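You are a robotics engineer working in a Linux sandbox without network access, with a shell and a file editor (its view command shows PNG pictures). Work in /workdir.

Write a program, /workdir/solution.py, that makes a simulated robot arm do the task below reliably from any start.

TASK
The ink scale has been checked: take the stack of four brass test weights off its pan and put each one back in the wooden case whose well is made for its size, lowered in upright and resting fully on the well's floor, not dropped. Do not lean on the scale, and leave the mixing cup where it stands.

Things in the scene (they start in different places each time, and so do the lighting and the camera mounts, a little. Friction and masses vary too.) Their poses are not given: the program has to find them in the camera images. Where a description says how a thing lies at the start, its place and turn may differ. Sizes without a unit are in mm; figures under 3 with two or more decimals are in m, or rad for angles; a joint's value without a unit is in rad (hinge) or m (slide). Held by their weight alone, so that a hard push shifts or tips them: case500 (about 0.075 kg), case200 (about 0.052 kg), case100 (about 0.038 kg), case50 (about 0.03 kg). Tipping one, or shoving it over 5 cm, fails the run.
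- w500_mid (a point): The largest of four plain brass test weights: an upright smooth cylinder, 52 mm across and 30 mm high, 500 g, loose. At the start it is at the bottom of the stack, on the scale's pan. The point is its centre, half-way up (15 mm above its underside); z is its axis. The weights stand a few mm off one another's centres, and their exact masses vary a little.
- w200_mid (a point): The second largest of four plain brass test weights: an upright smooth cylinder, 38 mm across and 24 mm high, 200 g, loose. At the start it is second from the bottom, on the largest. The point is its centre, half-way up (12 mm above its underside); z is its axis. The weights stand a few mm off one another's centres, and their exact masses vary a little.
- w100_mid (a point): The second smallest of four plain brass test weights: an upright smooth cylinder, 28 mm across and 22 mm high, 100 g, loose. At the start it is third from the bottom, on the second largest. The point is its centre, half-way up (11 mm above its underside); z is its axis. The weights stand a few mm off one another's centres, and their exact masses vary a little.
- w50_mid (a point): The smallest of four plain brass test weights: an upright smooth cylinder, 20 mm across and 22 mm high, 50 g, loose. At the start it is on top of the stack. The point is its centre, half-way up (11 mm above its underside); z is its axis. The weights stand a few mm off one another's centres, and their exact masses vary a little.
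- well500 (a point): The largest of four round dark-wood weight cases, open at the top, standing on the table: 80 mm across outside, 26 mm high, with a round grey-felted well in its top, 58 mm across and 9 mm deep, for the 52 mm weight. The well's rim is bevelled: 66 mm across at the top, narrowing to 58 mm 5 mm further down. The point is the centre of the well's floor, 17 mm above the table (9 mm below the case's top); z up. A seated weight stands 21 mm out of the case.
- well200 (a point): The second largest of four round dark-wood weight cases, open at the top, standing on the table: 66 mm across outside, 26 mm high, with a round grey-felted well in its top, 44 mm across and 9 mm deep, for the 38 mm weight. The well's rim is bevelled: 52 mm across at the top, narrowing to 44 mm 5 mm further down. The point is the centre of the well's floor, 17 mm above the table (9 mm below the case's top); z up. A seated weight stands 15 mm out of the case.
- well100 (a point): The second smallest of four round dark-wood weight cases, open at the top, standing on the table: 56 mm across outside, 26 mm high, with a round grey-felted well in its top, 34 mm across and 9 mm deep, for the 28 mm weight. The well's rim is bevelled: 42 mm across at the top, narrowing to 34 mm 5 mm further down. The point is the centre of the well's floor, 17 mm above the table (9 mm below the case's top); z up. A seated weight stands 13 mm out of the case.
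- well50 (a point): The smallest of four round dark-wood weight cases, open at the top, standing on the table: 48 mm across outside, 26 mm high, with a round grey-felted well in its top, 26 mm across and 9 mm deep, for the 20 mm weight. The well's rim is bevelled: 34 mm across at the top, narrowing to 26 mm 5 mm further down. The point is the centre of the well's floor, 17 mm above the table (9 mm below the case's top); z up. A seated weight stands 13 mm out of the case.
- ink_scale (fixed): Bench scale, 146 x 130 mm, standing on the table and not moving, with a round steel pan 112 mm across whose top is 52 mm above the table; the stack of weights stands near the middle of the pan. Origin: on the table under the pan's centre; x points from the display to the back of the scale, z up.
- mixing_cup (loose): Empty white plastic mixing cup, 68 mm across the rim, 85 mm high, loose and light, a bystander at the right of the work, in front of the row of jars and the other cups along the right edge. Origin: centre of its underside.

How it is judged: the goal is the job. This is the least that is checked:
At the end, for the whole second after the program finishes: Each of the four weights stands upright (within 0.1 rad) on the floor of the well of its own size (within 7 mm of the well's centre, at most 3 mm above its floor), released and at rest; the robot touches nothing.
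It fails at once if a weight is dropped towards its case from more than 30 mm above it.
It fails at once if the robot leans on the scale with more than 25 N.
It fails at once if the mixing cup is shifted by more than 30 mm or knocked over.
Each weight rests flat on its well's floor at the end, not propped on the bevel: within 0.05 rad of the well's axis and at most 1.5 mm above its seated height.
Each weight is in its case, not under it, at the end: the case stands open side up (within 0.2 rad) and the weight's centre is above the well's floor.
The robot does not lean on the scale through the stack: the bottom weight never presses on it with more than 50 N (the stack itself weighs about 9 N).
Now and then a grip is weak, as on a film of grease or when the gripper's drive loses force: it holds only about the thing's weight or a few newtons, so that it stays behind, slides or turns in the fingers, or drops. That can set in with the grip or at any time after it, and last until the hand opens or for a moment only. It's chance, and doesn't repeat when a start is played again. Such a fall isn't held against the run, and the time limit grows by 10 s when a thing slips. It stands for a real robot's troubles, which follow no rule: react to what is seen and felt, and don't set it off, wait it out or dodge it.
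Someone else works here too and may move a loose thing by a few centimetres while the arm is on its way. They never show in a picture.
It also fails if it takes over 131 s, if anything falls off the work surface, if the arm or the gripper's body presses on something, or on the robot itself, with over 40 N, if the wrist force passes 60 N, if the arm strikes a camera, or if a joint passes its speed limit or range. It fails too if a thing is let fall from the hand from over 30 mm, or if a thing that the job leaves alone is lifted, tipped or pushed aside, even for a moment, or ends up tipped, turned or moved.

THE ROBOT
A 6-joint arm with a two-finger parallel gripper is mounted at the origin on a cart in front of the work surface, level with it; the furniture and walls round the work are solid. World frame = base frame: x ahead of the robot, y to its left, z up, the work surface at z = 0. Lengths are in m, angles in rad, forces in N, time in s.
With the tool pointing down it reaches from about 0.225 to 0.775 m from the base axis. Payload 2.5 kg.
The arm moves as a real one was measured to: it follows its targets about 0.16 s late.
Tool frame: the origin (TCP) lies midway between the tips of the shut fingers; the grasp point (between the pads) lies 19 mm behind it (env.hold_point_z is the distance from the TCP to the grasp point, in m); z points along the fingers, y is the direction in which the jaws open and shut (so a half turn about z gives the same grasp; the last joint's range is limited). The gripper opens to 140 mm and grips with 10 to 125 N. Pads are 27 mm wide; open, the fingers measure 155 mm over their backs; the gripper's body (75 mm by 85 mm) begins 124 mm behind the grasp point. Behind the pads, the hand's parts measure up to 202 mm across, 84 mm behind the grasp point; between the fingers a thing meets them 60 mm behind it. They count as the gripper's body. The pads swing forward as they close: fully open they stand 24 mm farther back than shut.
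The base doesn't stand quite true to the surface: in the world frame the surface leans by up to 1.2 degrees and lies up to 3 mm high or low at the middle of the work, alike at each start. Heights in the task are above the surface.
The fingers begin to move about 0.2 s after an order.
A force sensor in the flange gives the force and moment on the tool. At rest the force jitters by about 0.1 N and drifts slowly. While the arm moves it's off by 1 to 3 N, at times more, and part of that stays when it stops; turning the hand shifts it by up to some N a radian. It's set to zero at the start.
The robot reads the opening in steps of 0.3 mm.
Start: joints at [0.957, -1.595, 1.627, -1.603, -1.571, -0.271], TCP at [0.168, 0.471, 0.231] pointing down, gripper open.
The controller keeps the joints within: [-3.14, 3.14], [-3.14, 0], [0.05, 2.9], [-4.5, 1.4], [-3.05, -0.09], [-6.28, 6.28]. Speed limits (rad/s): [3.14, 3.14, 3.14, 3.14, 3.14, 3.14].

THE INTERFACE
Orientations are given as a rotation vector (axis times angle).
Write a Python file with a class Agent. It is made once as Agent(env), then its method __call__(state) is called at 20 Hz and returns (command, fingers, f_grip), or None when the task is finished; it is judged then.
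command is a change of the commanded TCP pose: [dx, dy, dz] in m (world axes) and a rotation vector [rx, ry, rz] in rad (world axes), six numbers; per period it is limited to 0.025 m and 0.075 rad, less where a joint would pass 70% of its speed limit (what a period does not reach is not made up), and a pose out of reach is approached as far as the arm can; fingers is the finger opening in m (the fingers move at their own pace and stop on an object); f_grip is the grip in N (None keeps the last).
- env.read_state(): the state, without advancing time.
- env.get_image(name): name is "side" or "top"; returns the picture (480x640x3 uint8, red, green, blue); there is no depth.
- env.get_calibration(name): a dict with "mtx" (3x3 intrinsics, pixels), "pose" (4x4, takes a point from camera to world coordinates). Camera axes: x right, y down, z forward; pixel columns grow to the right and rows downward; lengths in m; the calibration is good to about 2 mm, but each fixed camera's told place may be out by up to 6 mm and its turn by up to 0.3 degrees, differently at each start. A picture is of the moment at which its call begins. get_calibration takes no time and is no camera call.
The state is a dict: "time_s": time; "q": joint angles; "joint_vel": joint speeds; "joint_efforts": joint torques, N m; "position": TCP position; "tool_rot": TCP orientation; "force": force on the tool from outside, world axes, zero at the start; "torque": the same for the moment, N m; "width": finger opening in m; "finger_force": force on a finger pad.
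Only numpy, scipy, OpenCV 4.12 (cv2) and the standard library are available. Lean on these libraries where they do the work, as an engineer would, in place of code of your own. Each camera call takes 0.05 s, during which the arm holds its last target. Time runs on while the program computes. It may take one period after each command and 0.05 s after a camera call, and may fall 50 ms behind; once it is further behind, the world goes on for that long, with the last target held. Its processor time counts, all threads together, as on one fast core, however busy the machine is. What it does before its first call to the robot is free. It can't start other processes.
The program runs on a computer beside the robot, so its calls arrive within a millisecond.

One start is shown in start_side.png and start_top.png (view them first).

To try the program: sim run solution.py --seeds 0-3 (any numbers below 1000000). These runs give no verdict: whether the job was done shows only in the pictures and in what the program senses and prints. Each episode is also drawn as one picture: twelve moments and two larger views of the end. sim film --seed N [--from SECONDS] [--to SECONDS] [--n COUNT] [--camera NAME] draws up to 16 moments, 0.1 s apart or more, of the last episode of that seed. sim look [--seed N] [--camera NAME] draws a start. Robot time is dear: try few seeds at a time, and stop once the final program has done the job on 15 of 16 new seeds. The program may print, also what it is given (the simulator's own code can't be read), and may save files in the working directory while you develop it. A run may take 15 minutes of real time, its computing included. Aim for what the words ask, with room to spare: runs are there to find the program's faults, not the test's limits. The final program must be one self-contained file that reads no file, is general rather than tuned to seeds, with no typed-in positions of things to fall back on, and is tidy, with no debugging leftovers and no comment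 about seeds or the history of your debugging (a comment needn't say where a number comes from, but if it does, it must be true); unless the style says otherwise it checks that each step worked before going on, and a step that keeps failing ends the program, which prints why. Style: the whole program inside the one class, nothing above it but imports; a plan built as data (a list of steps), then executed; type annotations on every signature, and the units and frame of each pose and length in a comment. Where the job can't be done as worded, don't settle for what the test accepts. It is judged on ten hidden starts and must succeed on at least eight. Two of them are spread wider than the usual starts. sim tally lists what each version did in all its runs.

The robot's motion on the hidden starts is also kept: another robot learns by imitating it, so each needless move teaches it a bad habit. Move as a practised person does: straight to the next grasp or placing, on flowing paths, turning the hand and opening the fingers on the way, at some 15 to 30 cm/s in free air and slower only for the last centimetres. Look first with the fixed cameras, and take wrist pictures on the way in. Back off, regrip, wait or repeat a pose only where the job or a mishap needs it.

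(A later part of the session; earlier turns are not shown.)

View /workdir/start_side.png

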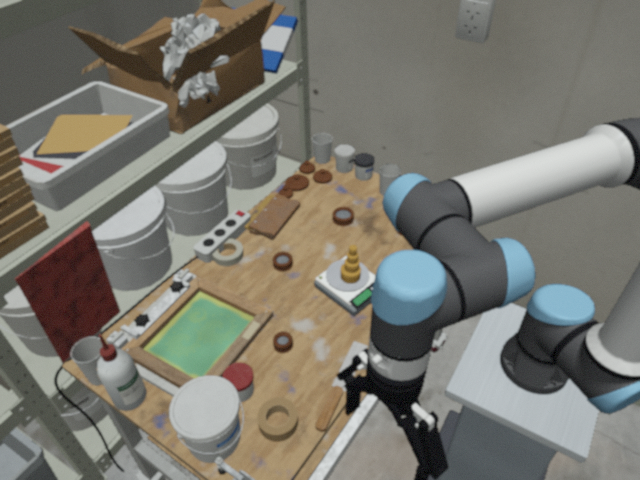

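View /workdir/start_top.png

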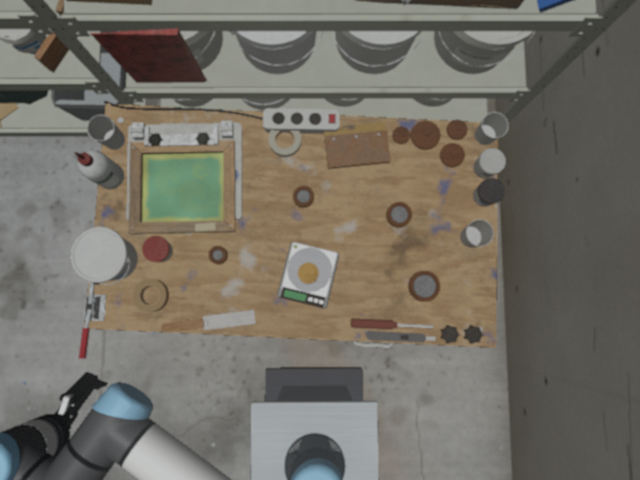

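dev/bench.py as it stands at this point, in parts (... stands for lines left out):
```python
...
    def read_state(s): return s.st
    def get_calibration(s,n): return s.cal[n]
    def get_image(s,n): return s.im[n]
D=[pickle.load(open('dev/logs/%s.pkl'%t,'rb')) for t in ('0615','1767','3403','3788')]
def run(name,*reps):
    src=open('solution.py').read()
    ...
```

```bash
cd /workdir; cp solution.py dev/v1.py; cat > solution.py <<'E'
import itertools
from collections import Counter, deque
from collections.abc import Callable, Generator, Sequence
from dataclasses import dataclass, field, replace
from typing import Any

import cv2
import numpy as np
from scipy.ndimage import uniform_filter1d
from scipy.optimize import least_squares, linear_sum_assignment
from scipy.spatial import ConvexHull, cKDTree
from scipy.spatial.transform import Rotation


class Agent:
    """Takes four stacked brass weights off a scale and seats each in its own case.

    The top camera finds things. The side camera is corrected against the
    fingertips while the arm moves, and guides the hand. Touch ends each placing.

    Units are m, rad, N and s. Positions and directions are in the world (robot
    base) frame unless a comment names another. A "level" is a height above the
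    table. Picture coordinates are (column, row) in px.
    """

    Order = tuple[np.ndarray, float, float]  # pose change (m, rad; world), opening (m), grip (N)
    Motion = Generator[Order, None, Any]
    Step = tuple[Callable[..., Motion], int | None]  # action, index of its weight
    Shapes = Sequence[np.ndarray]  # sets of points (px), each standing for its convex hull

    # Top of the stack first: grams; diameter, height, case diameter, depth of grip (m).
    SIZES = ((50, 0.020, 0.022, 0.048, 0.009), (100, 0.028, 0.022, 0.056, 0.009),
             (200, 0.038, 0.024, 0.066, 0.011), (500, 0.052, 0.030, 0.080, 0.016))
    CASE_HEIGHT = 0.026  # m
    CASE_WALL = 0.011  # m, from the well to the outside
    WELL_LEVEL = 0.017  # m, the well's floor
    WELL_PLAY = 0.003  # m, radial gap between a weight and its well
    PAN_LEVEL = 0.052  # m
    SCALE_RADIUS = 0.125  # m, the scale lies within this distance of the stack
    CUP_LEVEL = 0.085  # m, the cup's rim
    EDGE = {"wood": 0.002, "brass": 0.001}  # m, how far the rims are rounded off
    TABLE_COLOUR = np.float32([150, 124, 92])  # pictures are balanced to give the table this colour
    BLUR = 0.65  # px, the cameras' blur

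    # The robot's mounting, measured by touching the table: its surface is z = a x + b y + c (m).
    TABLE = np.array([0.0137, -0.0015, -0.0097])
    UP = np.array([-TABLE[0], -TABLE[1], 1.0]) / np.hypot(np.hypot(*TABLE[:2]), 1.0)
    REACH = (0.225, 0.775)  # m from the base axis
    ASIDE = np.array([0.30, -0.10, 0.20])  # m, a TCP position that leaves both cameras' views free
    WRIST = 0.345  # m from the TCP back to the wrist's centre

    PERIOD = 0.05  # s
    SPEED = 0.27  # m/s in free air
    ACCELERATION = 0.7  # m/s^2
    TURN_RATE = 0.65  # rad/s
    GRIP = 30.0  # N
    FINGER_GIVE = 0.0001  # m/N, how much too small the opening reads under load
    LOOK_EVERY = 4  # orders between pictures on the way
    MAX_FAULTS = 6  # per weight

    @dataclass(eq=False)
    class Thing:
        """A weight or a case: a cylinder, and its latest sighting in each camera."""

        name: str
        colour: str
        radius: float  # m
        height: float  # m
        level: float  # m, its centre above the table
        axis: np.ndarray  # unit vector, world
        centre: np.ndarray  # m, world
        done: bool = False  # a weight that is seated, or a case that is filled
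        views: dict = field(default_factory=dict)  # camera: (centre px, trust 1/px^2, time s)

    def __init__(self, env: Any) -> None:
        self.env = env
        self.state = env.read_state()
        self.told = {name: env.get_calibration(name) for name in ("top", "side")}
        self.pose = {name: told["pose"].copy() for name, told in self.told.items()}  # camera to world, m
        self.marks: list[tuple] = []  # fingertip sightings: (m world, px, trust 1/px^2)
        self.pairs: dict[str, tuple] = {}  # cases seen by both cameras: (side view, top view)
        self.stack_spot = np.zeros(2)  # m, world x and y of the stack as first seen
        self.clutter = np.zeros((0, 3))  # m, obstacle points: world x, y and level
        self.bare = np.zeros((0, 3))  # m, world points on bare table

        self.weights, self.cases = [], []
        top = self.PAN_LEVEL + sum(size[2] for size in self.SIZES)  # m, level of the stack's top
        for grams, diameter, height, outer, _ in self.SIZES:
            self.weights.append(self.Thing(f"{grams} g weight", "brass", diameter / 2, height,
                                           top - height / 2, self.UP, np.zeros(3)))
            self.cases.append(self.Thing(f"{grams} g case", "wood", outer / 2, self.CASE_HEIGHT,
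                                         self.CASE_HEIGHT / 2, self.UP, np.zeros(3)))
            top -= height

        self.target = self.state["position"].copy()  # m, commanded TCP position
        self.turn = Rotation.from_rotvec(self.state["tool_rot"])  # commanded, tool to world
        self.opening = self.state["width"]  # m, commanded
        self.held: Agent.Thing | None = None  # keeps the pose it was taken from until it is let go
        self.hold = np.zeros(3)  # m, the held weight's centre in the tool frame
        self.program = self.execute([(self.survey, None), *self.make_plan()])

    def __call__(self, state: dict) -> Order | None:
        self.state = state
        return next(self.program, None)

    # ------------------------------------------------------------------ plan

    def make_plan(self) -> list[Step]:
        """What remains of the job, as a list of steps."""
        plan = []
        for index, weight in enumerate(self.weights):
            if not weight.done:
                if not self.upright(weight):
                    plan += [(self.pick_lying, index), (self.stand_up, index)]
                plan += [(self.pick, index), (self.place, index)]
        return [*plan, (self.withdraw, None), *[(self.confirm, index) for index in range(len(self.weights))]]

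    def execute(self, plan: list[Step]) -> Motion:
        """Runs the steps. Each returns None if it worked, or else what went wrong.

        After a fault the weight is found again and the rest is planned anew.
        """
        steps, faults = deque(plan), Counter()
        while steps:
            action, index = steps.popleft()
            fault = yield from action(index)
            if fault is not None:
                faults[index] += 1
                if index is None or faults[index] >= self.MAX_FAULTS:
                    print(f"Giving up: {fault}.")
                    return
                print(f"At {self.state['time_s']:.1f} s {fault}.")
                steps = deque([(self.recover, index)])
            elif action == self.recover:
                steps = deque(self.make_plan())
        print("All four weights are seated in their cases.")

    # ----------------------------------------------------------------- steps

    def survey(self, _: None) -> Motion:
        """Finds the stack, the cases and the obstacles in the top picture."""
        image = self.picture("top")
        fault = self.find_stack(image) or self.find_cases(image)
        if fault is None:
            self.find_clutter(image)
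        yield self.order(self.target, self.turn)
        return fault

    def pick(self, index: int) -> Motion:
        """Goes to an upright weight and grips its upper part."""
        weight = self.weights[index]
        opening = 2 * weight.radius + 0.024  # m
        rise = weight.height / 2 - self.SIZES[index][4] - self.setback(2 * weight.radius)  # m, TCP over centre
        watched = [weight, *self.cases, *[other for other in self.weights if other.done]]
        fault = yield from self.travel(weight, rise * self.UP, self.choose_turn(weight, opening), opening, watched)
        return fault or (yield from self.close_on(weight))

    def place(self, index: int) -> Motion:
        """Carries the held weight to its case, lowers it until it rests and lets go."""
        weight, case = self.weights[index], self.cases[index]
        seat = self.WELL_LEVEL + weight.height / 2  # m, level of the seated weight's centre
        for _ in range(3):
            turn = self.choose_turn(case, 2 * weight.radius + 0.012)
            offset = (seat + 0.012 - case.level) * self.UP - turn.apply(self.hold)  # m, TCP from the case's centre
            fault = yield from self.travel(case, offset, turn, self.opening, [case], end_speed=0.02)
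            if fault is not None:
                return fault
            gap = yield from self.lower(seat)
            if gap is None or gap < 0.0025:
                break
            # Borne too early: by the rim, or else because it has slid or turned in the fingers.
            case.views.clear()
            self.look("side", [case])
            if case.views and np.linalg.norm((self.tool_point(self.hold) - case.centre)[:2]) < self.WELL_PLAY:
                break
        yield from self.release(seat)
        if gap is None or gap > 0.0025:
            return f"the {weight.name} was not felt to rest on its well's floor"
        weight.done = case.done = True
        return None

    def withdraw(self, _: None) -> Motion:
        """Lifts the hand clear and looks at the result."""
        if self.level_of(self.target) < 0.1:
            yield from self.follow(self.line(self.target + 0.08 * self.UP), np.zeros(3))
            yield from self.wait(0.15)
        self.look("side", self.weights + self.cases)
        if not all(weight.views for weight in self.weights):
            self.look("top", self.weights + self.cases)
        return None

    def confirm(self, index: int) -> Motion:
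        """Checks that a weight was seen in the middle of its case after it was let go."""
        weight, case = self.weights[index], self.cases[index]
        yield from ()
        if not weight.views or np.linalg.norm((weight.centre - case.centre)[:2]) > 2 * self.WELL_PLAY:
            return f"the {weight.name} was not seen in its well"
        return None

    def recover(self, index: int) -> Motion:
        """After a fault: frees the hand, finds the weight again and checks the others."""
        weight = self.weights[index]
        yield from self.settle()
        if self.holding():  # stopped by a knock: put the weight down where it is
            yield from self.lower(weight.height / 2)
            yield from self.release(self.level_of(self.tool_point(self.hold)))
        self.held, self.hold, self.opening = None, np.zeros(3), 2 * weight.radius + 0.024
        clear = weight.level + weight.height / 2 + 0.025  # m, level of the TCP that shows the weight
        if not weight.done and np.linalg.norm((self.target - weight.centre)[:2]) < 0.1:
            yield from self.wait(0.3)
            if self.level_of(self.target) < clear:
                yield from self.follow(self.line(self.at_level(self.target, clear)), np.zeros(3))
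            yield from self.wait(0.2)
            if self.still_there(weight):
                return None
        yield from self.follow(self.arch(self.ASIDE, 0.1), self.twist_to(self.hand(self.broadside(), -self.UP)))
        yield from self.settle()
        return self.find_weights(weight)

    def pick_lying(self, index: int) -> Motion:
        """Grips a weight that lies on its side, with the hand leaning 45 degrees along it."""
        weight = self.weights[index]
        forward = self.choose_lean(weight)
        turn = self.hand(np.arctan2(forward[1], forward[0]) + np.pi / 2, forward - self.UP)
        corner = 0.011  # m, room under the TCP for the pads' lower corners, now and once stood up
        offset = ((corner - weight.radius) * self.UP + (weight.height / 2 - corner) * forward
                  + turn.apply([0.0, 0.0, self.setback(2 * weight.radius)]))  # m, TCP from the centre
        fault = yield from self.travel(weight, offset + 0.04 * self.UP, turn, 2 * weight.radius + 0.024,
                                       [weight], floor=0.15)
        if fault is None:
            yield from self.settle()
            fault = yield from self.follow(self.line(weight.centre + offset), self.twist_to(turn), top_speed=0.04)
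        return fault or (yield from self.close_on(weight))

    def stand_up(self, index: int) -> Motion:
        """Gives the leaning hand a half turn about its own axis and stands the weight on bare table."""
        weight = self.weights[index]
        pointing = self.turn.apply([0.0, 0.0, 1.0])
        twist = -np.copysign(np.pi, self.state["q"][5]) * pointing
        spot = self.free_spot(weight.centre, pointing)
        goal = (spot + (weight.height / 2 + 0.008) * self.UP
                - (Rotation.from_rotvec(twist) * self.turn).apply(self.hold))  # m, TCP
        fault = yield from self.follow(self.arch(goal, 0.07), twist, end_speed=0.02)
        if fault is not None:
            return fault
        gap = yield from self.lower(weight.height / 2)
        yield from self.release(weight.height / 2)
        if gap is None or gap > 0.004:
            return f"the {weight.name} was not felt to stand on the table"
        clear = self.line(self.target + 0.05 * self.UP)
        return (yield from self.follow(clear, np.zeros(3)))

    # ------------------------------------------------------------------ hand

    @staticmethod
    def setback(width: float) -> float:
        """How far (m) the fingertips stand behind the TCP at an opening (m)."""
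        return 0.1 * (0.9988 - np.sqrt(1.0 - (width / 0.2 - 0.049) ** 2))

    def tool_point(self, point: np.ndarray) -> np.ndarray:
        """Takes points (m) from the tool frame to the world, as the arm stands now."""
        return self.state["position"] + Rotation.from_rotvec(self.state["tool_rot"]).apply(point)

    def finger_gap(self) -> float:
        """The distance (m) between the fingertips."""
        return self.state["width"] + self.FINGER_GIVE * self.state["finger_force"]

    def holding(self) -> bool:
        """Whether the weight that was gripped is still between the fingers."""
        if self.held is None:
            return False
        pinched = self.state["finger_force"] > 3.0 and self.finger_gap() > self.held.radius
        return pinched or self.finger_gap() > 2 * self.held.radius - 0.004

    def close_on(self, weight: Thing) -> Motion:
        """Shuts the fingers and checks that they stop at the weight's diameter."""
        start, self.opening = self.state["width"], 0.0  # m
        widths = deque(maxlen=2)  # m
        for _ in range(20):
            yield self.order(self.target, self.turn)
            widths.append(self.state["width"])
            if np.ptp(widths) < 0.0005 and widths[-1] < start - 0.005:
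                break
        weight.views.clear()
        if abs(self.finger_gap() - 2 * weight.radius) > 0.0025:
            return f"the fingers did not close on the {weight.name}"
        self.held = weight
        self.hold = self.turn.inv().apply(weight.centre - self.target) * (1, 0, 1)
        return None

    def lower(self, level: float) -> Motion:
        """Lowers the held weight until it is borne, which is expected with its centre at a level (m).

        Returns how far (m) above that level it met support, or None if it met none.
        """
        forces = deque([self.state["force"][2]], maxlen=8)  # N, upwards
        while self.holding():
            gap = self.level_of(self.tool_point(self.hold)) - level
            if self.state["force"][2] - np.median(forces) > 2.5:
                yield self.order(self.state["position"], self.turn)
                return gap
            if gap < -0.003:
                yield self.order(self.state["position"], self.turn)
                break
            forces.append(self.state["force"][2])
            ahead = self.level_of(self.target + self.turn.apply(self.hold)) - level  # m
            speed = np.interp(ahead, (0.0005, 0.004), (0.006, 0.02))  # m/s
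            yield self.order(self.target - speed * self.PERIOD * self.UP, self.turn)
        return None

    def release(self, level: float) -> Motion:
        """Opens the fingers a little way, leaving the weight upright with its centre at a level (m)."""
        weight = self.held
        weight.centre, weight.level, weight.axis = self.at_level(self.tool_point(self.hold), level), level, self.UP
        self.held, self.hold, self.opening = None, np.zeros(3), 2 * weight.radius + 0.012
        for count in range(20):
            yield self.order(self.target, self.turn)
            if count > 3 and self.state["width"] > self.opening - 0.006:
                break

    def hand(self, yaw: float, pointing: np.ndarray) -> Rotation:
        """The tool pointing along a world direction, its jaw axis at a yaw (rad) from world x.

        Of the two ways round, it is the one nearer to the present turn.
        """
        jaw = np.array([np.cos(yaw), np.sin(yaw), 0.0])
        jaw *= np.copysign(1.0, jaw @ self.turn.apply([0.0, 1.0, 0.0]))
        return Rotation.align_vectors([pointing, jaw], [(0, 0, 1), (0, 1, 0)], weights=(np.inf, 1))[0]

    def broadside(self) -> float:
        """The yaw (rad) of the jaw axis at which the side camera sees between the fingers."""
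        sight = self.stack_spot - self.pose["side"][:2, 3]
        return np.arctan2(sight[1], sight[0]) + np.pi / 2

    def choose_turn(self, thing: Thing, opening: float) -> Rotation:
        """A downward hand for working at a thing with an opening (m): broadside, if there is room."""
        points = self.obstacles(thing)
        points = points[points[:, 2] > thing.level + (0.015 if thing.colour == "wood" else 0.0)]
        offsets = points[:, :2] - thing.centre[:2]  # m
        half_span = opening / 2 + np.interp(points[:, 2] - thing.level, (0.04, 0.06, 0.1), (0.008, 0.03, 0.055))
        swings = np.linspace(-np.pi / 2, np.pi / 2, 13)  # rad from broadside
        rooms = []  # m
        for yaw in self.broadside() + swings:
            along = np.abs(offsets @ (np.cos(yaw), np.sin(yaw))) - half_span
            across = np.abs(offsets @ (-np.sin(yaw), np.cos(yaw))) - 0.016
            rooms.append(np.maximum(along, across).min(initial=0.012))
        return self.hand(self.broadside() + swings[np.argmax(rooms - 0.004 * np.abs(swings))], -self.UP)

    def room_to_lean(self, tip: np.ndarray, pointing: np.ndarray, points: np.ndarray) -> float:
        """The least room (m) round a hand with its TCP at tip (m, world), among obstacle points."""
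        back = np.linspace(0.0, 0.25, 11)  # m behind the TCP
        spine = tip - back[:, None] * pointing
        half_width = np.interp(back, (0.04, 0.08), (0.04, 0.07))  # m
        underside = self.level_of(spine) - np.interp(back, (0.1, 0.14), (0.012, 0.035))  # m, level
        aside = np.linalg.norm(points[:, None, :2] - spine[:, :2], axis=2) - half_width
        wrist = tip - self.WRIST * pointing
        reach = np.hypot(*wrist[:2])  # m
        return min(np.maximum(aside, underside - points[:, 2:]).min(initial=0.04),
                   reach - self.REACH[0] - 0.04, self.REACH[1] - reach, 0.5 - abs(wrist[1]))

    def choose_lean(self, weight: Thing) -> np.ndarray:
        """The way (unit vector, world) along a lying weight that the hand can best point."""
        ways = (weight.axis, -weight.axis)
        rooms = [self.room_to_lean(weight.centre, (way - self.UP) / np.sqrt(2), self.obstacles(weight))
                 - 0.002 * way[1] for way in ways]
        return ways[np.argmax(rooms)]

    def free_spot(self, near: np.ndarray, pointing: np.ndarray) -> np.ndarray:
        """The point (m, world) of bare table nearest to another that has room for the leaning hand."""
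        points = self.obstacles()
        spots = self.bare[np.argsort(np.linalg.norm(self.bare - near, axis=1))[:120]]
        for spot in spots:
            if self.room_to_lean(spot + 0.01 * self.UP, pointing, points) > 0.01:
                return spot
        return spots[0]

    # ---------------------------------------------------------------- motion

    def order(self, position: np.ndarray, turn: Rotation) -> Order:
        """One period's order towards a TCP pose (m, world), small enough to be met in full."""
        step, twist = position - self.target, self.twist_to(turn)
        share = 1.0 / max(1.0, np.linalg.norm(step) / 0.021, np.linalg.norm(twist) / 0.05)
        self.target = self.target + share * step
        self.turn = Rotation.from_rotvec(share * twist) * self.turn
        return share * np.r_[step, twist], self.opening, self.GRIP

    def twist_to(self, turn: Rotation) -> np.ndarray:
        """The rotation vector (rad, world) from the commanded turn to another."""
        return (turn * self.turn.inv()).as_rotvec()

    def wait(self, seconds: float) -> Motion:
        for _ in range(round(seconds / self.PERIOD)):
            yield self.order(self.target, self.turn)

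    def settle(self) -> Motion:
        """Lets the arm come to rest, and takes its pose for the commanded one."""
        yield from self.wait(0.15)
        for _ in range(20):
            if np.abs(self.state["joint_vel"]).max() < 0.008:
                break
            yield self.order(self.target, self.turn)
        self.target, self.turn = self.state["position"].copy(), Rotation.from_rotvec(self.state["tool_rot"])

    def obstacles(self, but: Thing | None = None) -> np.ndarray:
        """Points (m) on what stands on the table, save one thing: world x, y and level."""
        points = [self.clutter]
        for thing in self.weights + self.cases:
            if thing is not but and thing is not self.held:
                rims = self.cylinder(thing.centre, thing.axis, thing.radius, thing.height)
                points.append(np.c_[rims[:, :2], self.level_of(rims)])
        return np.vstack(points)

    def line(self, *corners: np.ndarray) -> np.ndarray:
        """A TCP path (m, world; a point to the mm) from the commanded position by way of rounded corners."""
        corners = np.array([self.target, *corners])
        along = np.r_[0.0, np.cumsum(np.linalg.norm(np.diff(corners, axis=0), axis=1) + 1e-9)]
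        samples = np.linspace(0.0, along[-1], int(along[-1] / 0.001) + 3)
        path = np.column_stack([np.interp(samples, along, axis) for axis in corners.T])
        path = np.pad(path, ((30, 30), (0, 0)), "reflect", reflect_type="odd")
        return uniform_filter1d(uniform_filter1d(path, 27, axis=0), 27, axis=0)[30:-30]

    def arch(self, goal: np.ndarray, floor: float) -> np.ndarray:
        """A path to a TCP position (m, world): up, over what lies between and above a level (m), and down."""
        hang = 0.0 if self.held is None else self.hold[2] + self.held.height / 2  # m below the TCP
        shares = np.linspace(0.0, 1.0, 40)
        ground = self.target + shares[:, None] * (goal - self.target)
        points = self.obstacles()
        near = cKDTree(points[:, :2]).query_ball_point(ground[:, :2], 0.055)
        levels = np.array([points[found, 2].max(initial=0.0) for found in near]) + hang + 0.02
        levels = np.maximum(levels, floor)
        start, end = self.level_of(self.target), self.level_of(goal)
        levels[0] = max(levels[0], start + 0.03) if start < levels[0] - 0.005 else start
        levels[-1] = max(levels[-1], end + 0.035) if end < levels[-1] + 0.02 else end
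        hull = ConvexHull(np.c_[np.r_[shares, 0, 1], np.r_[levels, -1, -1]])
        return self.line(*[self.at_level(ground[i], levels[i]) for i in sorted(hull.vertices)[:-2]], goal)

    def travel(self, thing: Thing, offset: np.ndarray, turn: Rotation, opening: float, watched: list[Thing],
               end_speed: float = 0.0, floor: float = 0.06) -> Motion:
        """Takes the TCP to an offset (m, world) from a thing's centre, watching things on the way."""
        def goal() -> np.ndarray:
            return thing.centre + offset

        return (yield from self.follow(self.arch(goal(), floor), self.twist_to(turn), goal, opening, watched, end_speed))

    def timetable(self, path: np.ndarray, angles: np.ndarray, end_speed: float, top_speed: float) -> np.ndarray:
        """The time (s) at each point of a path (m) along which the hand turns by angles (rad); speeds in m/s."""
        steps = np.linalg.norm(np.diff(path, axis=0), axis=1) + 1e-9
        along = np.r_[0.0, np.cumsum(steps)]
        bend = np.linalg.norm(np.gradient(np.gradient(path, along, axis=0), along, axis=0), axis=1)
        speed = np.minimum.reduce([
            np.interp(along[-1] - along, (0.01, 0.08), (0.06, self.SPEED)).clip(0.0, top_speed),
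            np.sqrt(self.ACCELERATION / (bend + 1e-6)).clip(0.02),
            self.TURN_RATE / (np.gradient(angles, along) + 1e-6)])
        speed[0], speed[-1] = 0.0, end_speed
        gain = 2 * self.ACCELERATION * along
        squared = np.minimum.accumulate(speed ** 2 - gain) + gain
        squared = np.minimum.accumulate((squared + gain)[::-1])[::-1] - gain
        speed = np.sqrt(squared.clip(0.0))
        return np.r_[0.0, np.cumsum(2 * steps / (speed[1:] + speed[:-1] + 1e-9))]

    def follow(self, path: np.ndarray, twist: np.ndarray, goal: Callable[[], np.ndarray] | None = None,
               opening: float | None = None, watched: Sequence[Thing] = (),
               end_speed: float = 0.0, top_speed: float = SPEED) -> Motion:
        """Runs along a TCP path (m, world), turning by a twist (rad, world) and setting an opening (m).

        The path is drawn after the goal when the camera finds that it lies elsewhere.
        Returns what went wrong if a held weight is lost or the hand meets something.
        """
        first_turn, first_force = self.turn, self.state["force"]
        margin = min(0.3, 30 / len(path))  # share of the path without turning, at either end
        turned = np.interp(np.linspace(0, 1, len(path)), (margin, 1 - margin), (0, 1))
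        turned = turned ** 2 * (3 - 2 * turned)
        times = self.timetable(path, turned * np.linalg.norm(twist), end_speed, top_speed)
        clock, pace, due = 0.0, 1.0, False
        shift = np.zeros(3)  # m, how far the path has been drawn aside
        for count in itertools.count():
            if self.held is not None and not self.holding():
                return f"the {self.held.name} slipped from the fingers"
            if count < 5:
                first_force = self.state["force"]
            elif np.linalg.norm(self.state["force"] - first_force) > 18.0:
                yield self.order(2 * self.state["position"] - self.target, self.turn)
                return "the hand met something"
            point = int(np.searchsorted(times, clock))
            left = (len(path) - point) * 0.001  # m
            if point > 20 and opening is not None:
                self.opening = opening
            if due:
                self.look("side", watched)
            # A picture takes one period, which the orders before and after it make up.
            looked, due = due, bool(watched) and point > 15 and left > 0.012 and count % self.LOOK_EVERY == 0
            error = np.zeros(3) if goal is None else goal() - path[-1] - shift  # m
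            miss = np.linalg.norm(error)
            shift = shift + error * min(0.3, 0.006 / (miss + 1e-9))
            pace += 0.5 * (float(miss < 0.002 + 0.3 * max(0.0, left - 0.03)) - pace)
            clock = min(clock + pace * self.PERIOD * (1.5 if looked or due else 1.0), times[-1])
            position = np.array([np.interp(clock, times, axis) for axis in path.T]) + shift
            yield self.order(position, Rotation.from_rotvec(twist * np.interp(clock, times, turned)) * first_turn)
            if clock >= times[-1] and miss < 0.0005 and np.linalg.norm(position - self.target) < 1e-6:
                return None

    # -------------------------------------------------------------- geometry

    def level_of(self, point: np.ndarray) -> Any:
        """The height (m) above the table of world points (m)."""
        return point[..., 2] - point[..., :2] @ self.TABLE[:2] - self.TABLE[2]

    def at_level(self, point: np.ndarray, level: float) -> np.ndarray:
        """The world point (m) with the x and y of another, at a level (m)."""
        return np.r_[point[:2], point[:2] @ self.TABLE[:2] + self.TABLE[2] + level]

    def upright(self, thing: Thing) -> bool:
        return abs(thing.axis @ self.UP) > 0.7

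    @staticmethod
    def cylinder(centre: np.ndarray, axis: np.ndarray, radius: float, height: float) -> np.ndarray:
        """World points (m) round both rims of a cylinder."""
        across = np.linalg.svd(axis[None])[2][1:]
        angles = np.linspace(0.0, 2 * np.pi, 32, endpoint=False)
        ring = centre + radius * np.c_[np.cos(angles), np.sin(angles)] @ across
        return np.vstack([ring - axis * height / 2, ring + axis * height / 2])

    def project(self, camera: str, points: np.ndarray, pose: np.ndarray | None = None) -> np.ndarray:
        """World points (m) to px, by the camera's pose or a trial one (camera to world, m)."""
        pose = self.pose[camera] if pose is None else pose
        rays = (points - pose[:3, 3]) @ pose[:3, :3] @ self.told[camera]["mtx"].T
        return rays[..., :2] / rays[..., 2:]

    def unproject(self, camera: str, pixels: np.ndarray, level: float | np.ndarray) -> np.ndarray:
        """The world points (m) at a level (m) that show at px."""
        pose = self.pose[camera]
        rays = np.insert(pixels, 2, 1.0, axis=-1) @ (pose[:3, :3] @ np.linalg.inv(self.told[camera]["mtx"])).T
        fall = rays[..., 2] - rays[..., :2] @ self.TABLE[:2]
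        return pose[:3, 3] + rays * np.asarray((level - self.level_of(pose[:3, 3])) / fall)[..., None]

    def layers(self, camera: str, thing: Thing) -> list[np.ndarray]:
        """A thing as a camera sees it (px): its outline, its nearer end face, and an empty case's felt."""
        edge = self.EDGE[thing.colour]
        axis = thing.axis * np.copysign(1.0, thing.axis @ (self.pose[camera][:3, 3] - thing.centre))
        centre, height = thing.centre, thing.height
        if thing.colour == "brass" and self.in_well(thing):  # the case hides its foot
            centre, height = centre + 0.003 * axis, height - 0.006
        parts = [np.vstack([self.cylinder(centre, axis, thing.radius, height - 2 * edge),
                            self.cylinder(centre, axis, thing.radius - edge, height)]),
                 self.cylinder(centre + axis * (height - edge) / 2, axis, thing.radius - edge / 2, 0.0)]
        if thing.colour == "wood" and not thing.done:
            parts.append(self.cylinder(centre + 0.007 * axis, axis, thing.radius - self.CASE_WALL, 0.0))
        return [self.project(camera, part) for part in parts]

    def in_well(self, weight: Thing) -> bool:
        return self.upright(weight) and abs(weight.level - weight.height / 2 - self.WELL_LEVEL) < 0.004

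    # -------------------------------------------------------------- pictures

    def picture(self, camera: str) -> np.ndarray:
        """A fresh picture as floats, balanced on the table's wood."""
        self.state = self.env.read_state()
        image = self.env.get_image(camera)
        grid = np.mgrid[0.4:0.72:20j, -0.3:0.2:30j, 0:1].reshape(3, -1).T  # m, world points over the table
        columns, rows = self.project(camera, grid).astype(int).T
        samples = image[rows.clip(0, image.shape[0] - 1), columns.clip(0, image.shape[1] - 1)].astype(np.float32)
        wood = samples[samples[:, 0] > 1.25 * samples[:, 2] + 10]
        gains = self.TABLE_COLOUR / np.median(wood, axis=0) if len(wood) > 50 else np.ones(3)
        return cv2.transform(image.astype(np.float32), np.diag(gains))

    @staticmethod
    def crop(image: np.ndarray, corner: np.ndarray, size: np.ndarray) -> np.ndarray:
        """A part of a picture; corner and size in px."""
        return cv2.getRectSubPix(image, size.tolist(), (corner + (size - 1) / 2).tolist())

    @staticmethod
    def cover(shapes: Shapes, corner: np.ndarray, size: np.ndarray, fine: int = 8) -> np.ndarray:
        """The share of each pixel of a crop (corner and size in px) that shapes cover."""
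        canvas = np.zeros(size[::-1] * fine, np.uint8)
        for shape in shapes:
            points = np.round(((shape - corner + 0.5) * fine - 0.5) * 16).astype(np.int32)
            cv2.fillConvexPoly(canvas, cv2.convexHull(points), 255, shift=4)
        return cv2.resize(canvas, size.tolist(), interpolation=cv2.INTER_AREA).astype(np.float32) / 255

    @staticmethod
    def colours(patch: np.ndarray) -> dict[str, np.ndarray]:
        """For each material, how like it each pixel is: 1 yes, -1 no, exactly 0 where it may be hidden."""
        red, green, blue = cv2.split(patch + 1)
        ruddy, yellow = (red - green) / (red + green), (green - blue) / (green + blue)
        black = (red < 42) & (red - blue < 10)
        brass = np.minimum((yellow - 0.205) / 0.03, (0.07 - np.abs(ruddy - 0.09)) / 0.02).clip(-1, 1) * ~black
        shown = ~black & ((brass < 0.5) | (red < 90))
        return {"black": ((70 - np.maximum(red, blue)) / 35).clip(-1, 1),
                "brass": brass,
                "wood": ((ruddy - 0.14) / 0.04).clip(-1, 1) * shown,
                "grey": ((0.1 - np.abs(red - blue) / (red + blue)) / 0.04).clip(-1, 1) * shown}

    def match(self, image: np.ndarray, colour: str, shapes: Shapes, others: Shapes, felt: Shapes,
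              span: int) -> np.ndarray:
        """How well (up to 1) shapes of a colour suit the picture, at each shift of up to span px.

        Other shapes of unknown look may adjoin them, and grey felt may lie inside them.
        """
        points = np.vstack(shapes)
        corner = np.floor(points.min(0)).astype(int) - 4
        size = np.ceil(points.max(0)).astype(int) + 5 - corner
        body, rest, inner = (self.cover(part, corner, size, 4) for part in (shapes, others, felt))
        around = (cv2.dilate(body, cv2.getStructuringElement(cv2.MORPH_ELLIPSE, (7, 7))) - body) * (1 - rest)
        body = body * (1 - inner) if felt else body - cv2.erode(body, np.ones((7, 7)))
        maps = self.colours(self.crop(image, corner - span, size + 2 * span))
        score = cv2.matchTemplate(maps[colour], body / body.sum() - around / (around.sum() + 1), cv2.TM_CCORR)
        if felt:
            return (score + cv2.matchTemplate(maps["grey"], inner / inner.sum(), cv2.TM_CCORR)) / 3
        return score / 2

    def best_match(self, image: np.ndarray, colour: str, shapes: Shapes, others: Shapes, felt: Shapes,
                   span: int) -> tuple[float, np.ndarray]:
        """The best score of `match`, and its shift (px)."""
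        _, score, _, peak = cv2.minMaxLoc(self.match(image, colour, shapes, others, felt, span))
        return score, np.array(peak, float) - span

    def fit(self, image: np.ndarray, colour: str, layers: Sequence[Shapes], others: Shapes,
            shift: np.ndarray) -> tuple[np.ndarray, np.ndarray, float]:
        """Refines the shift (px) of layers, each drawn over the last, to a fraction of a pixel.

        The layers and their background take their colours from the pixels nearby.
        Returns the shift, its trust (1/px^2) and the misfit (0 to 1) along the visible edges.
        """
        def blur(values: np.ndarray, sigma: float) -> np.ndarray:
            return cv2.GaussianBlur(values, (0, 0), sigma)

        points = np.vstack(layers[0]) + shift
        corner = np.floor(points.min(0)).astype(int) - 6
        size = np.ceil(points.max(0)).astype(int) + 7 - corner
        patch = self.crop(image, corner, size)
        covered = np.float32(self.colours(patch)[colour] == 0) * (colour != "black")
        patch = 400 * (patch / 255) ** 2.2  # the blur acts on linear light
        for _ in range(4):
            bodies = [self.cover([shape + shift for shape in layer], corner, size) for layer in layers]
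            hidden = self.cover([shape + shift for shape in others], corner, size, 2) * (1 - bodies[0])
            clear = np.float32(cv2.dilate(np.maximum(hidden, covered), np.ones((3, 3))) < 0.3)
            bounds = np.minimum.accumulate([np.ones_like(clear), *[blur(body, self.BLUR) for body in bodies], 0 * clear])
            shares = bounds[:-1] - bounds[1:]
            pure = shares ** 16 * clear
            pure[0] *= (shares[0] > 0.96) * (blur(bodies[0], 2.0) + 1e-4)
            tints = np.array([blur(patch * (mask[..., None] + 1e-12), 1.6) / blur(mask + 1e-12, 1.6)[..., None]
                              for mask in pure])
            model = np.einsum("kyx,kyxc->yxc", shares, tints)
            slopes = np.array(np.gradient(shares, axis=(2, 1)))
            slope = -np.einsum("dkyx,kyxc->yxcd", slopes, tints)
            edge = (slopes ** 2).sum((0, 1)) / 2
            power = (slope ** 2).sum((2, 3)) / (edge + 1e-6) + 400  # squared contrast, with a floor for noise
            error = np.sqrt(((patch - model) ** 2).sum(2) / power)
            weighted = slope * (clear / power / (1 + (error / 0.2) ** 2))[..., None, None]
            normal = weighted.reshape(-1, 2).T @ slope.reshape(-1, 2) + 1e-3 * np.eye(2)
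            step = np.linalg.solve(normal, weighted.reshape(-1, 2).T @ (patch - model).ravel())
            shift = shift + (1.2 * step).clip(-0.7, 0.7)
        misfit = float((edge * clear * error.clip(0, 1)).sum() / ((edge * clear).sum() + 1e-9))
        return shift, np.linalg.inv((0.01 + 2 * misfit ** 2) * np.linalg.inv(normal) + 0.02 * np.eye(2)), misfit

    def measure(self, camera: str, image: np.ndarray, thing: Thing, others: Shapes, span: int,
                moved: np.ndarray | float = 0.0) -> tuple[float, np.ndarray, np.ndarray, float]:
        """Matches and fits a thing within span px of its place, which may be moved (px) beforehand.

        Returns the score, its centre (px), the trust in that (1/px^2) and the misfit.
        """
        layers = [layer + moved for layer in self.layers(camera, thing)]
        others = [other + moved for other in others]
        score, shift = self.best_match(image, thing.colour, layers[:1], others, layers[2:], span)
        trust, misfit = np.zeros((2, 2)), 1.0
        if score > 0.35:
            shift, trust, misfit = self.fit(image, thing.colour, [[layer] for layer in layers], others, shift)
        return score, self.project(camera, thing.centre) + moved + shift, trust, misfit

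    # ------------------------------------------------------------ first look

    def scan(self, image: np.ndarray, thing: Thing) -> tuple[np.ndarray, np.ndarray]:
        """Matches a thing all over the top picture. Returns the scores and the px they belong to."""
        span = 210  # px
        thing.centre = self.at_level(np.array([np.mean(self.REACH), 0.0]), thing.level)
        layers = self.layers("top", thing)
        scores = self.match(image, thing.colour, layers[:1], [], layers[2:], span)
        return scores, self.project("top", thing.centre) + np.mgrid[-span:span + 1, -span:span + 1].T

    def within_reach(self, points: np.ndarray) -> np.ndarray:
        """Which world points (m) the hand can get to, give or take the camera's error."""
        distance = np.hypot(points[..., 0], points[..., 1])
        return (distance > self.REACH[0]) & (distance < self.REACH[1] + 0.03)

    def peaks(self, scores: np.ndarray, pixels: np.ndarray, level: float) -> list[tuple]:
        """The places (row, column) of good local maxima that lie within reach at a level (m)."""
        places = np.argwhere((scores > 0.45) & (scores == cv2.dilate(scores, np.ones((15, 15)))))
        points = self.unproject("top", pixels[tuple(places.T)], level)
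        return [tuple(place) for place in places[self.within_reach(points)]]

    def find_stack(self, image: np.ndarray) -> str | None:
        """Finds the bottom weight in the top picture, and takes the others to stand on it."""
        bottom = self.weights[-1]
        scores, pixels = self.scan(image, bottom)
        places = self.peaks(scores, pixels, bottom.level)
        if not places:
            return "the stack of weights is not in sight"
        bottom.centre = self.unproject("top", pixels[max(places, key=scores.__getitem__)], bottom.level)
        self.stack_spot = bottom.centre[:2]
        for weight in self.weights:
            weight.centre = self.at_level(bottom.centre, weight.level)
        self.sight("top", image, bottom, 3)
        return None

    def find_cases(self, image: np.ndarray) -> str | None:
        """Finds the dark rings with grey middles in the top picture, and tells them apart by size."""
        scans = [self.scan(image, case) for case in self.cases]
        scores, pixels = np.array([scan[0] for scan in scans]), scans[0][1]
        places = self.peaks(scores.max(0), pixels, self.CASE_HEIGHT / 2)
        if len(places) < len(self.cases):
            return "not all four cases are in sight"
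        nearby = [cv2.dilate(score, np.ones((3, 3))) for score in scores]
        choices = linear_sum_assignment([[score[place] for place in places] for score in nearby], maximize=True)[1]
        for case, choice in zip(self.cases, choices):
            case.centre = self.unproject("top", pixels[places[choice]], case.level)
            self.sight("top", image, case, 3)
        return None

    def find_clutter(self, image: np.ndarray) -> None:
        """Notes the bare table, and takes large grey patches for the scale or for things as tall as the cup."""
        def points(mask: np.ndarray, stride: int, level: float) -> np.ndarray:
            """World points (m) at a level (m) for every so many px of a mask."""
            return self.unproject("top", float(stride) * np.argwhere(mask[::stride, ::stride])[:, ::-1], level)

        disc = cv2.getStructuringElement(cv2.MORPH_ELLIPSE, (19, 19))
        red, _, blue = cv2.split(cv2.blur(image, (3, 3)) + 1)
        grey = np.uint8((red - blue) / (red + blue) < 0.08)
        for thing in self.cases + self.weights:
            outline = self.layers("top", thing)[0].round().astype(np.int32)
            cv2.fillConvexPoly(grey, cv2.convexHull(outline), int(thing.colour == "brass"))
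        tall = points(cv2.morphologyEx(grey, cv2.MORPH_OPEN, disc), 3, self.PAN_LEVEL)[:, :2]
        tall = tall[np.linalg.norm(tall, axis=1) < self.REACH[1] + 0.1]
        on_scale = np.linalg.norm(tall - self.stack_spot, axis=1) < self.SCALE_RADIUS
        self.clutter = np.c_[tall, np.where(on_scale, self.PAN_LEVEL, self.CUP_LEVEL)]
        wood = cv2.inRange(image, (0.75 * self.TABLE_COLOUR).tolist(), (1.25 * self.TABLE_COLOUR).tolist())
        bare = points(cv2.erode(wood, disc, iterations=2), 6, 0.0)
        self.bare = bare[self.within_reach(bare * 1.1)]

    # -------------------------------------------------------------- tracking

    def look(self, camera: str, things: Sequence[Thing]) -> None:
        """Takes a picture, corrects the cameras by it and updates where things are."""
        image = self.picture(camera)
        if camera == "side" and self.held is None:
            self.sight_fingers(image)
        for thing in things:
            self.sight(camera, image, thing)
        if self.held is None:
            self.correct_top()
        for thing in self.weights + self.cases:
            if thing.views:
                self.locate(thing)

    def pile(self, weight: Thing) -> list[Thing]:
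        """The weights that stand in one stack with a weight, itself included."""
        return [other for other in self.weights
                if other is not self.held and np.linalg.norm((other.centre - weight.centre)[:2]) < 0.018]

    def outlines(self, camera: str, but: Thing | None) -> list[np.ndarray]:
        """The outlines (px) of the weights that are not in the hand, save one."""
        return [self.layers(camera, weight)[0] for weight in self.weights if weight not in (but, self.held)]

    def sight(self, camera: str, image: np.ndarray, thing: Thing, span: int = 24) -> bool:
        """Looks for a thing within span px of where it was, and notes the sighting."""
        others, moved = [], np.zeros(2)  # px
        if thing.colour == "brass":
            others, pile = self.outlines(camera, thing), [self.layers(camera, w)[0] for w in self.pile(thing)]
            if len(pile) > 1:
                moved, span = self.best_match(image, "brass", pile, [], [], span)[1], 3
        score, pixel, trust, misfit = self.measure(camera, image, thing, others, span, moved)
        jumped = np.linalg.norm(pixel - self.project(camera, thing.centre)) > 3.0
        if score < (0.52 if jumped else 0.4) or misfit > 0.33 or np.linalg.eigvalsh(trust)[0] < 6:
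            return False
        if jumped and self.confusable(camera, pixel, thing):
            return False
        if camera in thing.views and np.linalg.norm(pixel - thing.views[camera][0]) < 2.5:
            old_pixel, old_trust, _ = thing.views[camera]
            if np.linalg.det(trust) < 0.8 * np.linalg.det(old_trust):  # still there, but partly hidden
                pixel, trust = old_pixel, old_trust
        thing.views[camera] = (pixel, trust, self.state["time_s"])
        if thing.colour == "wood" and len(thing.views) == 2:
            first = self.pairs.get(thing.name, (thing.views["side"], thing.views["top"]))
            unmoved = np.linalg.norm(thing.views["side"][0] - first[0][0]) < 1.5
            self.pairs[thing.name] = (thing.views["side"], first[1]) if unmoved else first
        return True

    def confusable(self, camera: str, pixel: np.ndarray, thing: Thing) -> bool:
        """Whether another of a thing's kind, not stacked with it, shows at about a place (px)."""
        kin, own = (self.weights, self.pile(thing)) if thing.colour == "brass" else (self.cases, [thing])
        centres = [other.centre for other in kin if other not in own and other is not self.held]
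        return any(np.linalg.norm(self.project(camera, centre) - pixel) < 7 for centre in centres)

    def locate(self, thing: Thing) -> None:
        """Places a thing by its newest sighting, and by the other camera's too if that agrees."""
        newest = max((view[2], camera) for camera, view in thing.views.items())[1]
        anchor = self.unproject(newest, thing.views[newest][0], thing.level)
        total, pull = np.zeros((2, 2)), np.zeros(2)
        for camera, (pixel, trust, _) in thing.views.items():
            offset = (self.unproject(camera, pixel, thing.level) - anchor)[:2]  # m
            if np.linalg.norm(offset) < 0.003:
                slope = self.project(camera, anchor + 0.001 * np.eye(3)[:2]) - self.project(camera, anchor)
                trust = slope @ trust @ slope.T * (1.0 if camera == "side" else 0.3)
                total, pull = total + trust, pull + trust @ offset
        centre = self.at_level(anchor[:2] + np.linalg.solve(total, pull), thing.level)
        if thing.colour == "brass":  # the unseen weights of its stack go with it
            for other in self.pile(thing):
                if other is not thing and "side" not in other.views and "side" in thing.views:
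                    other.centre = self.at_level(other.centre + centre - thing.centre, other.level)
                    other.views.clear()
        thing.centre = centre

    # ----------------------------------------------------------- calibration

    def sight_fingers(self, image: np.ndarray) -> None:
        """Finds the fingertips in the side picture, and corrects that camera's pose by them."""
        width, tcp = self.state["width"], self.state["position"]
        jaw = self.tool_point(np.array([0.0, 1.0, 0.0])) - tcp
        sight = tcp - self.pose["side"][:3, 3]
        if abs(width - self.opening) > 0.001 or abs(jaw @ sight) > 0.45 * np.linalg.norm(sight):
            return

        def boxes(half_width: float, out: tuple[float, float], back: tuple[float, float]) -> list[np.ndarray]:
            """A box on each finger (px); lengths in m along the tool's axes, from the pad's inner tip edge."""
            corners = np.array(list(itertools.product((-half_width, half_width), out, back)))
            corners += (0.0, width / 2, self.setback(width))
            return [self.project("side", self.tool_point(corners * (1, side, -1))) for side in (-1, 1)]

        tips, shanks = boxes(0.0135, (0.0, 0.0075), (0.0, 0.045)), boxes(0.0135, (0.0, 0.012), (0.04, 0.075))
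        score, shift = self.best_match(image, "black", tips + shanks, boxes(0.018, (-0.015, 0.04), (0.075, 0.11)), [], 8)
        shift, trust, misfit = self.fit(image, "black", [tips], boxes(0.018, (-0.004, 0.02), (0.032, 0.09)), shift)
        if score > 0.5 and misfit < 0.2:
            self.marks.append((tcp, self.project("side", tcp) + shift, trust / 2))
            self.correct("side", self.marks)

    def correct_top(self) -> None:
        """Corrects the top camera's pose by the cases that both cameras have seen."""
        if self.marks and self.pairs:
            self.correct("top", [(self.unproject("side", side[0], self.CASE_HEIGHT / 2), top[0], side[1] / 4)
                                 for side, top in self.pairs.values()])

    def correct(self, camera: str, marks: list[tuple]) -> None:
        """Fits a camera's pose, near the told one, to marks: (m world, px, trust 1/px^2)."""
        points, pixels, trusts = (np.array(column) for column in zip(*marks))
        roots = np.linalg.cholesky(trusts)

        def moved(change: np.ndarray) -> np.ndarray:
            """The pose (camera to world, m) after a change in units of 4 mm and 3 mrad."""
            pose = self.told[camera]["pose"].copy()
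            pose[:3, 3] += 0.004 * change[:3]
            pose[:3, :3] = cv2.Rodrigues(0.003 * change[3:])[0] @ pose[:3, :3]
            return pose

        def residuals(change: np.ndarray) -> np.ndarray:
            errors = self.project(camera, points, moved(change)) - pixels
            return np.r_[np.arcsinh(np.einsum("ni,nij->nj", errors, roots)).ravel(), change]  # outliers count little

        self.pose[camera] = moved(least_squares(residuals, np.zeros(6), ftol=1e-4).x)

    # -------------------------------------------------------- after a mishap

    def attitude(self, images: dict[str, np.ndarray], weight: Thing, centre: np.ndarray) -> tuple[float, Thing]:
        """Tries a weight upright and lying every way about a centre (m, world).

        Returns the least misfit, and the weight as it then shows in the pictures.
        """
        others = {camera: self.outlines(camera, weight) for camera in images}

        def attempt(yaw: float | None) -> tuple[float, float | None, Agent.Thing]:
            """Fits it lying at a yaw (rad from world x), or upright."""
            axis = self.UP if yaw is None else np.cross(self.UP, (np.sin(yaw), -np.cos(yaw), 0.0))
            trial = replace(weight, centre=centre, level=self.level_of(centre), axis=axis, views={})
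            misfits = []
            for camera, image in images.items():
                score, pixel, trust, misfit = self.measure(camera, image, trial, others[camera], 3)
                trial.views[camera] = (pixel, trust, self.state["time_s"])
                misfits.append(misfit + 0.3 * max(0.0, 0.7 - score))
            return float(np.mean(misfits)), yaw, trial

        trials = [attempt(yaw) for yaw in (None, *np.linspace(0.0, np.pi, 12, endpoint=False))]
        misfit, yaw, trial = trials[np.argmin([trial[0] for trial in trials])]
        if yaw is not None:
            trials = [attempt(yaw + change) for change in (-0.18, -0.09, 0.0, 0.09, 0.18)]
            misfit, yaw, trial = trials[np.argmin([trial[0] for trial in trials])]
        return misfit, trial

    def still_there(self, weight: Thing) -> bool:
        """Whether the side camera shows a weight upright where it last stood."""
        if not self.upright(weight):
            return False
        misfit, trial = self.attitude({"side": self.picture("side")}, weight, weight.centre)
        if misfit > 0.3 or not self.upright(trial):
            return False
        weight.views = trial.views
        self.locate(weight)
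        return True

    def find_weights(self, suspect: Thing) -> str | None:
        """With the arm aside, finds every weight that is not where it was thought to be."""
        images = {camera: self.picture(camera) for camera in self.pose}
        for case in self.cases:
            case.views.clear()
            if any([self.sight(camera, image, case) for camera, image in images.items()]):
                self.locate(case)
        lost = [weight for weight in self.weights if weight is suspect or not any(
            self.best_match(image, "brass", self.layers(camera, weight)[:1], self.outlines(camera, weight), [], 3)[0] > 0.5
            for camera, image in images.items())]
        places = {weight: weight.centre for weight in lost}  # m, world
        for weight in lost:
            weight.centre = weight.centre - self.UP  # hides nothing until it is found
        for weight in reversed(lost):
            found = self.find_weight(images, weight, places.pop(weight))
            if not found:
                for other, centre in places.items():
                    other.centre = centre
                return f"the {weight.name} cannot be found within reach"
        return None

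    def find_weight(self, images: dict[str, np.ndarray], weight: Thing, last: np.ndarray) -> bool:
        """Finds a weight among the brass that the others do not explain, or at its last place (m, world)."""
        trials = [self.attitude({"side": images["side"]}, weight, last)] if self.level_of(last) > 0.08 else []
        trials += [self.attitude({camera: images[camera] for camera in cameras}, weight, centre)
                   for centre, cameras in self.brass_spots(images, weight)]
        trials = [trial for trial in trials if trial[0] < 0.45]
        if not trials:
            weight.centre = last
            return False
        trial = trials[np.argmin([trial[0] for trial in trials])][1]
        half = weight.height / 2 if self.upright(trial) else weight.radius  # m, its centre above its support
        if len(trial.views) == 2:
            levels = np.arange(-0.01, 0.01, 0.00025) + trial.level
            ray = self.project("side", self.unproject("top", trial.views["top"][0], levels))
            trial.level = levels[np.argmin(np.linalg.norm(ray - trial.views["side"][0], axis=1))]
        elif "top" in trial.views:
            trial.level = half
        for support in (0.0, self.PAN_LEVEL):
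            if abs(trial.level - half - support) < 0.004:
                trial.level = half + support
        weight.axis, weight.level, weight.views = trial.axis, max(trial.level, half), trial.views
        self.locate(weight)
        case = self.cases[self.weights.index(weight)]
        centred = np.linalg.norm((weight.centre - case.centre)[:2]) < 1.5 * self.WELL_PLAY
        weight.done = case.done = weight.done and self.in_well(weight) and centred
        return True

    def brass_spots(self, images: dict[str, np.ndarray], weight: Thing) -> list[tuple[np.ndarray, tuple]]:
        """Centres (m, world) of unexplained brass patches of about a weight's size, and who sees them."""
        masks = {}
        for camera, image in images.items():
            mask = np.uint8(self.colours(cv2.blur(image, (3, 3)))["brass"] > 0)
            for outline in self.outlines(camera, weight):
                cv2.fillConvexPoly(mask, cv2.convexHull(outline.round().astype(np.int32)), 0)
            masks[camera] = cv2.morphologyEx(mask, cv2.MORPH_OPEN, np.ones((4, 4)))
        side = cv2.GaussianBlur(np.float32(masks["side"]), (0, 0), 150 * weight.radius)
        scale = self.told["top"]["mtx"][0, 0] / self.pose["top"][2, 3]  # px/m
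        area = np.pi * (weight.radius * scale) ** 2  # px^2
        _, _, stats, pixels = cv2.connectedComponentsWithStats(masks["top"])
        spots = []
        for size, pixel in zip(stats[1:, cv2.CC_STAT_AREA], pixels[1:]):
            ray = self.unproject("top", pixel, np.arange(0.009, 0.11, 0.001))
            if 0.3 * area < size < 2.2 * area and self.within_reach(ray[0]):
                shown = cv2.remap(side, np.float32(self.project("side", ray))[None], None, cv2.INTER_LINEAR)[0]
                spots.append((ray[shown.argmax()], ("top", "side")) if shown.max() > 0.4 else (ray[3], ("top",)))
        return spots
E
cat > dev/bench.py <<'E'
import pickle,sys,numpy as np,cv2,re,glob,time
np.set_printoptions(precision=2,suppress=True,linewidth=200)
class Env:
    def read_state(s): return s.st
    def get_calibration(s,n): return s.cal[n]
    def get_image(s,n): return s.im[n]
D=[pickle.load(open('dev/logs/%s.pkl'%t,'rb')) for t in ('0615','1767','3788','3403')]
W=((19.1,20.7),(18.2,19),(17.3,18.2),None)
def run(name,*reps):
    src=open('solution.py').read()
    for a,b in reps:
        assert a in src,a; src=src.replace(a,b)
    g={'__name__':'__main__'};exec(src,g);fr=[];cm=[];cd=[];tw=[];wm=[];dis=[];tm=[];sm=[];sd=[];tt=[];nf=0
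    for d,win in zip(D,W):
        e=Env();e.cal=d['cal'];e.st=d['fr'][0][1];e.im={'top':d['fr'][0][2]}
        a=g['Agent'](e);list(a.survey(None));top=a.picture('top')
        F=[]
        for n,st,im in d['fr'][1:]: e.st=st;e.im['side']=im;F.append((st,a.picture('side')))
        for st,im in F:
            a.state=st;a.opening=st['width']
            if st['finger_force']<1: a.sight_fingers(im);nf+=1
        fr+=[m[1]-a.project('side',m[0]) for m in a.marks]
        for t in a.cases:
            a.pose['top']=a.told['top']['pose'];tm.append(a.measure('top',top,t,[],3)[3])
            t0=time.process_time();o=[a.measure('side',im,t,[],12) for st,im in F[7:15]];tt.append((time.process_time()-t0)/8)
            o=np.array([[*x[1],x[3]] for x in o if x[0]>.55])
            if len(o)>3 and not(d is D[2] and t is a.cases[3]):
                m=np.median(o,0);cm.append(m[2]);cd+=list(abs(o-m)[:,:2].max(1));a.pairs[t.name]=((m[:2],np.eye(2)*400),t.views['top'])
        a.correct_top()
        dis+=[(a.unproject('side',s[0],.013)-a.unproject('top',t[0],.013))[:2]*1e3 for s,t in a.pairs.values()]
        w=a.weights[3];a.locate(w)
        if win:
            o=[a.measure('side',im,w,[],6) for st,im in F if win[0]<st['time_s']<win[1]];m=np.median([[*x[1],x[3]] for x in o],0)
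            wm.append(m[2]);tw.append((a.unproject('side',m[:2],w.level)-w.centre)[:2]*1e3)
        for x in a.weights[:3]:x.centre=a.at_level(w.centre,x.level)
        x=a.weights[0];o=[a.measure('side',im,x,a.outlines('side',x),4) for st,im in F[:11]];o=np.array([[*x[1],x[3]] for x in o if x[0]>.75]);sm.append(np.median(o[:,2]));sd+=list(abs(o-np.median(o,0))[:,:2].max(1))
    fr=abs(np.array(fr));print(name,'| fing %d/%d'%(len(fr),nf),np.percentile(fr,(50,90,100),axis=0).T.ravel(),'| case top %.3f side %.3f'%(np.mean(tm),np.mean(cm)),np.percentile(cd,(90,100)),'dis %.2f'%np.sqrt(np.mean(np.square(dis))),'| w500',np.array(wm),np.ravel(tw),'| w50 %.2f %.2f'%(np.mean(sm),max(sd)),'%.1fms'%(np.mean(tt)*1e3))
if __name__=='__main__':
    run('base')
    for v in('.001','.003'):run('edge'+v,('"wood": 0.002','"wood": 0'+v))
    for v in('.0','.002'):run('bedge'+v,('"brass": 0.001','"brass": 0'+v))
    for v in('.005','.006','.008'):run('felt'+v,('centre + 0.007 * axis','centre + 0%s * axis'%v))
    run('wall12',('CASE_WALL = 0.011','CASE_WALL = 0.012'));run('wall10',('CASE_WALL = 0.011','CASE_WALL = 0.010'))
    for v in('.55','.75'):run('blur'+v,('BLUR = 0.65','BLUR = 0'+v))
    run('tint2.2',(', 1.6)',', 2.2)'));run('tint1.2',(', 1.6)',', 1.2)'))
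E
OMP_NUM_THREADS=1 python3 dev/bench.py
```

```text
Traceback (most recent call last):
  File "/workdir/dev/bench.py", line 39, in <module>
    run('base')
    ~~~^^^^^^^^
  File "/workdir/dev/bench.py", line 16, in run
    a=g['Agent'](e);list(a.survey(None));top=a.picture('top')
                    ~~~~^^^^^^^^^^^^^^^^
  File "<string>", line 145, in survey
  File "<string>", line 735, in find_clutter
cv2.error: OpenCV(4.12.0) :-1: error: (-5:Bad argument) in function 'inRange'
> Overload resolution failed:
>  - lowerb is not a numpy array, neither a scalar
>  - Expected Ptr<cv::UMat> for argument 'lowerb'
```

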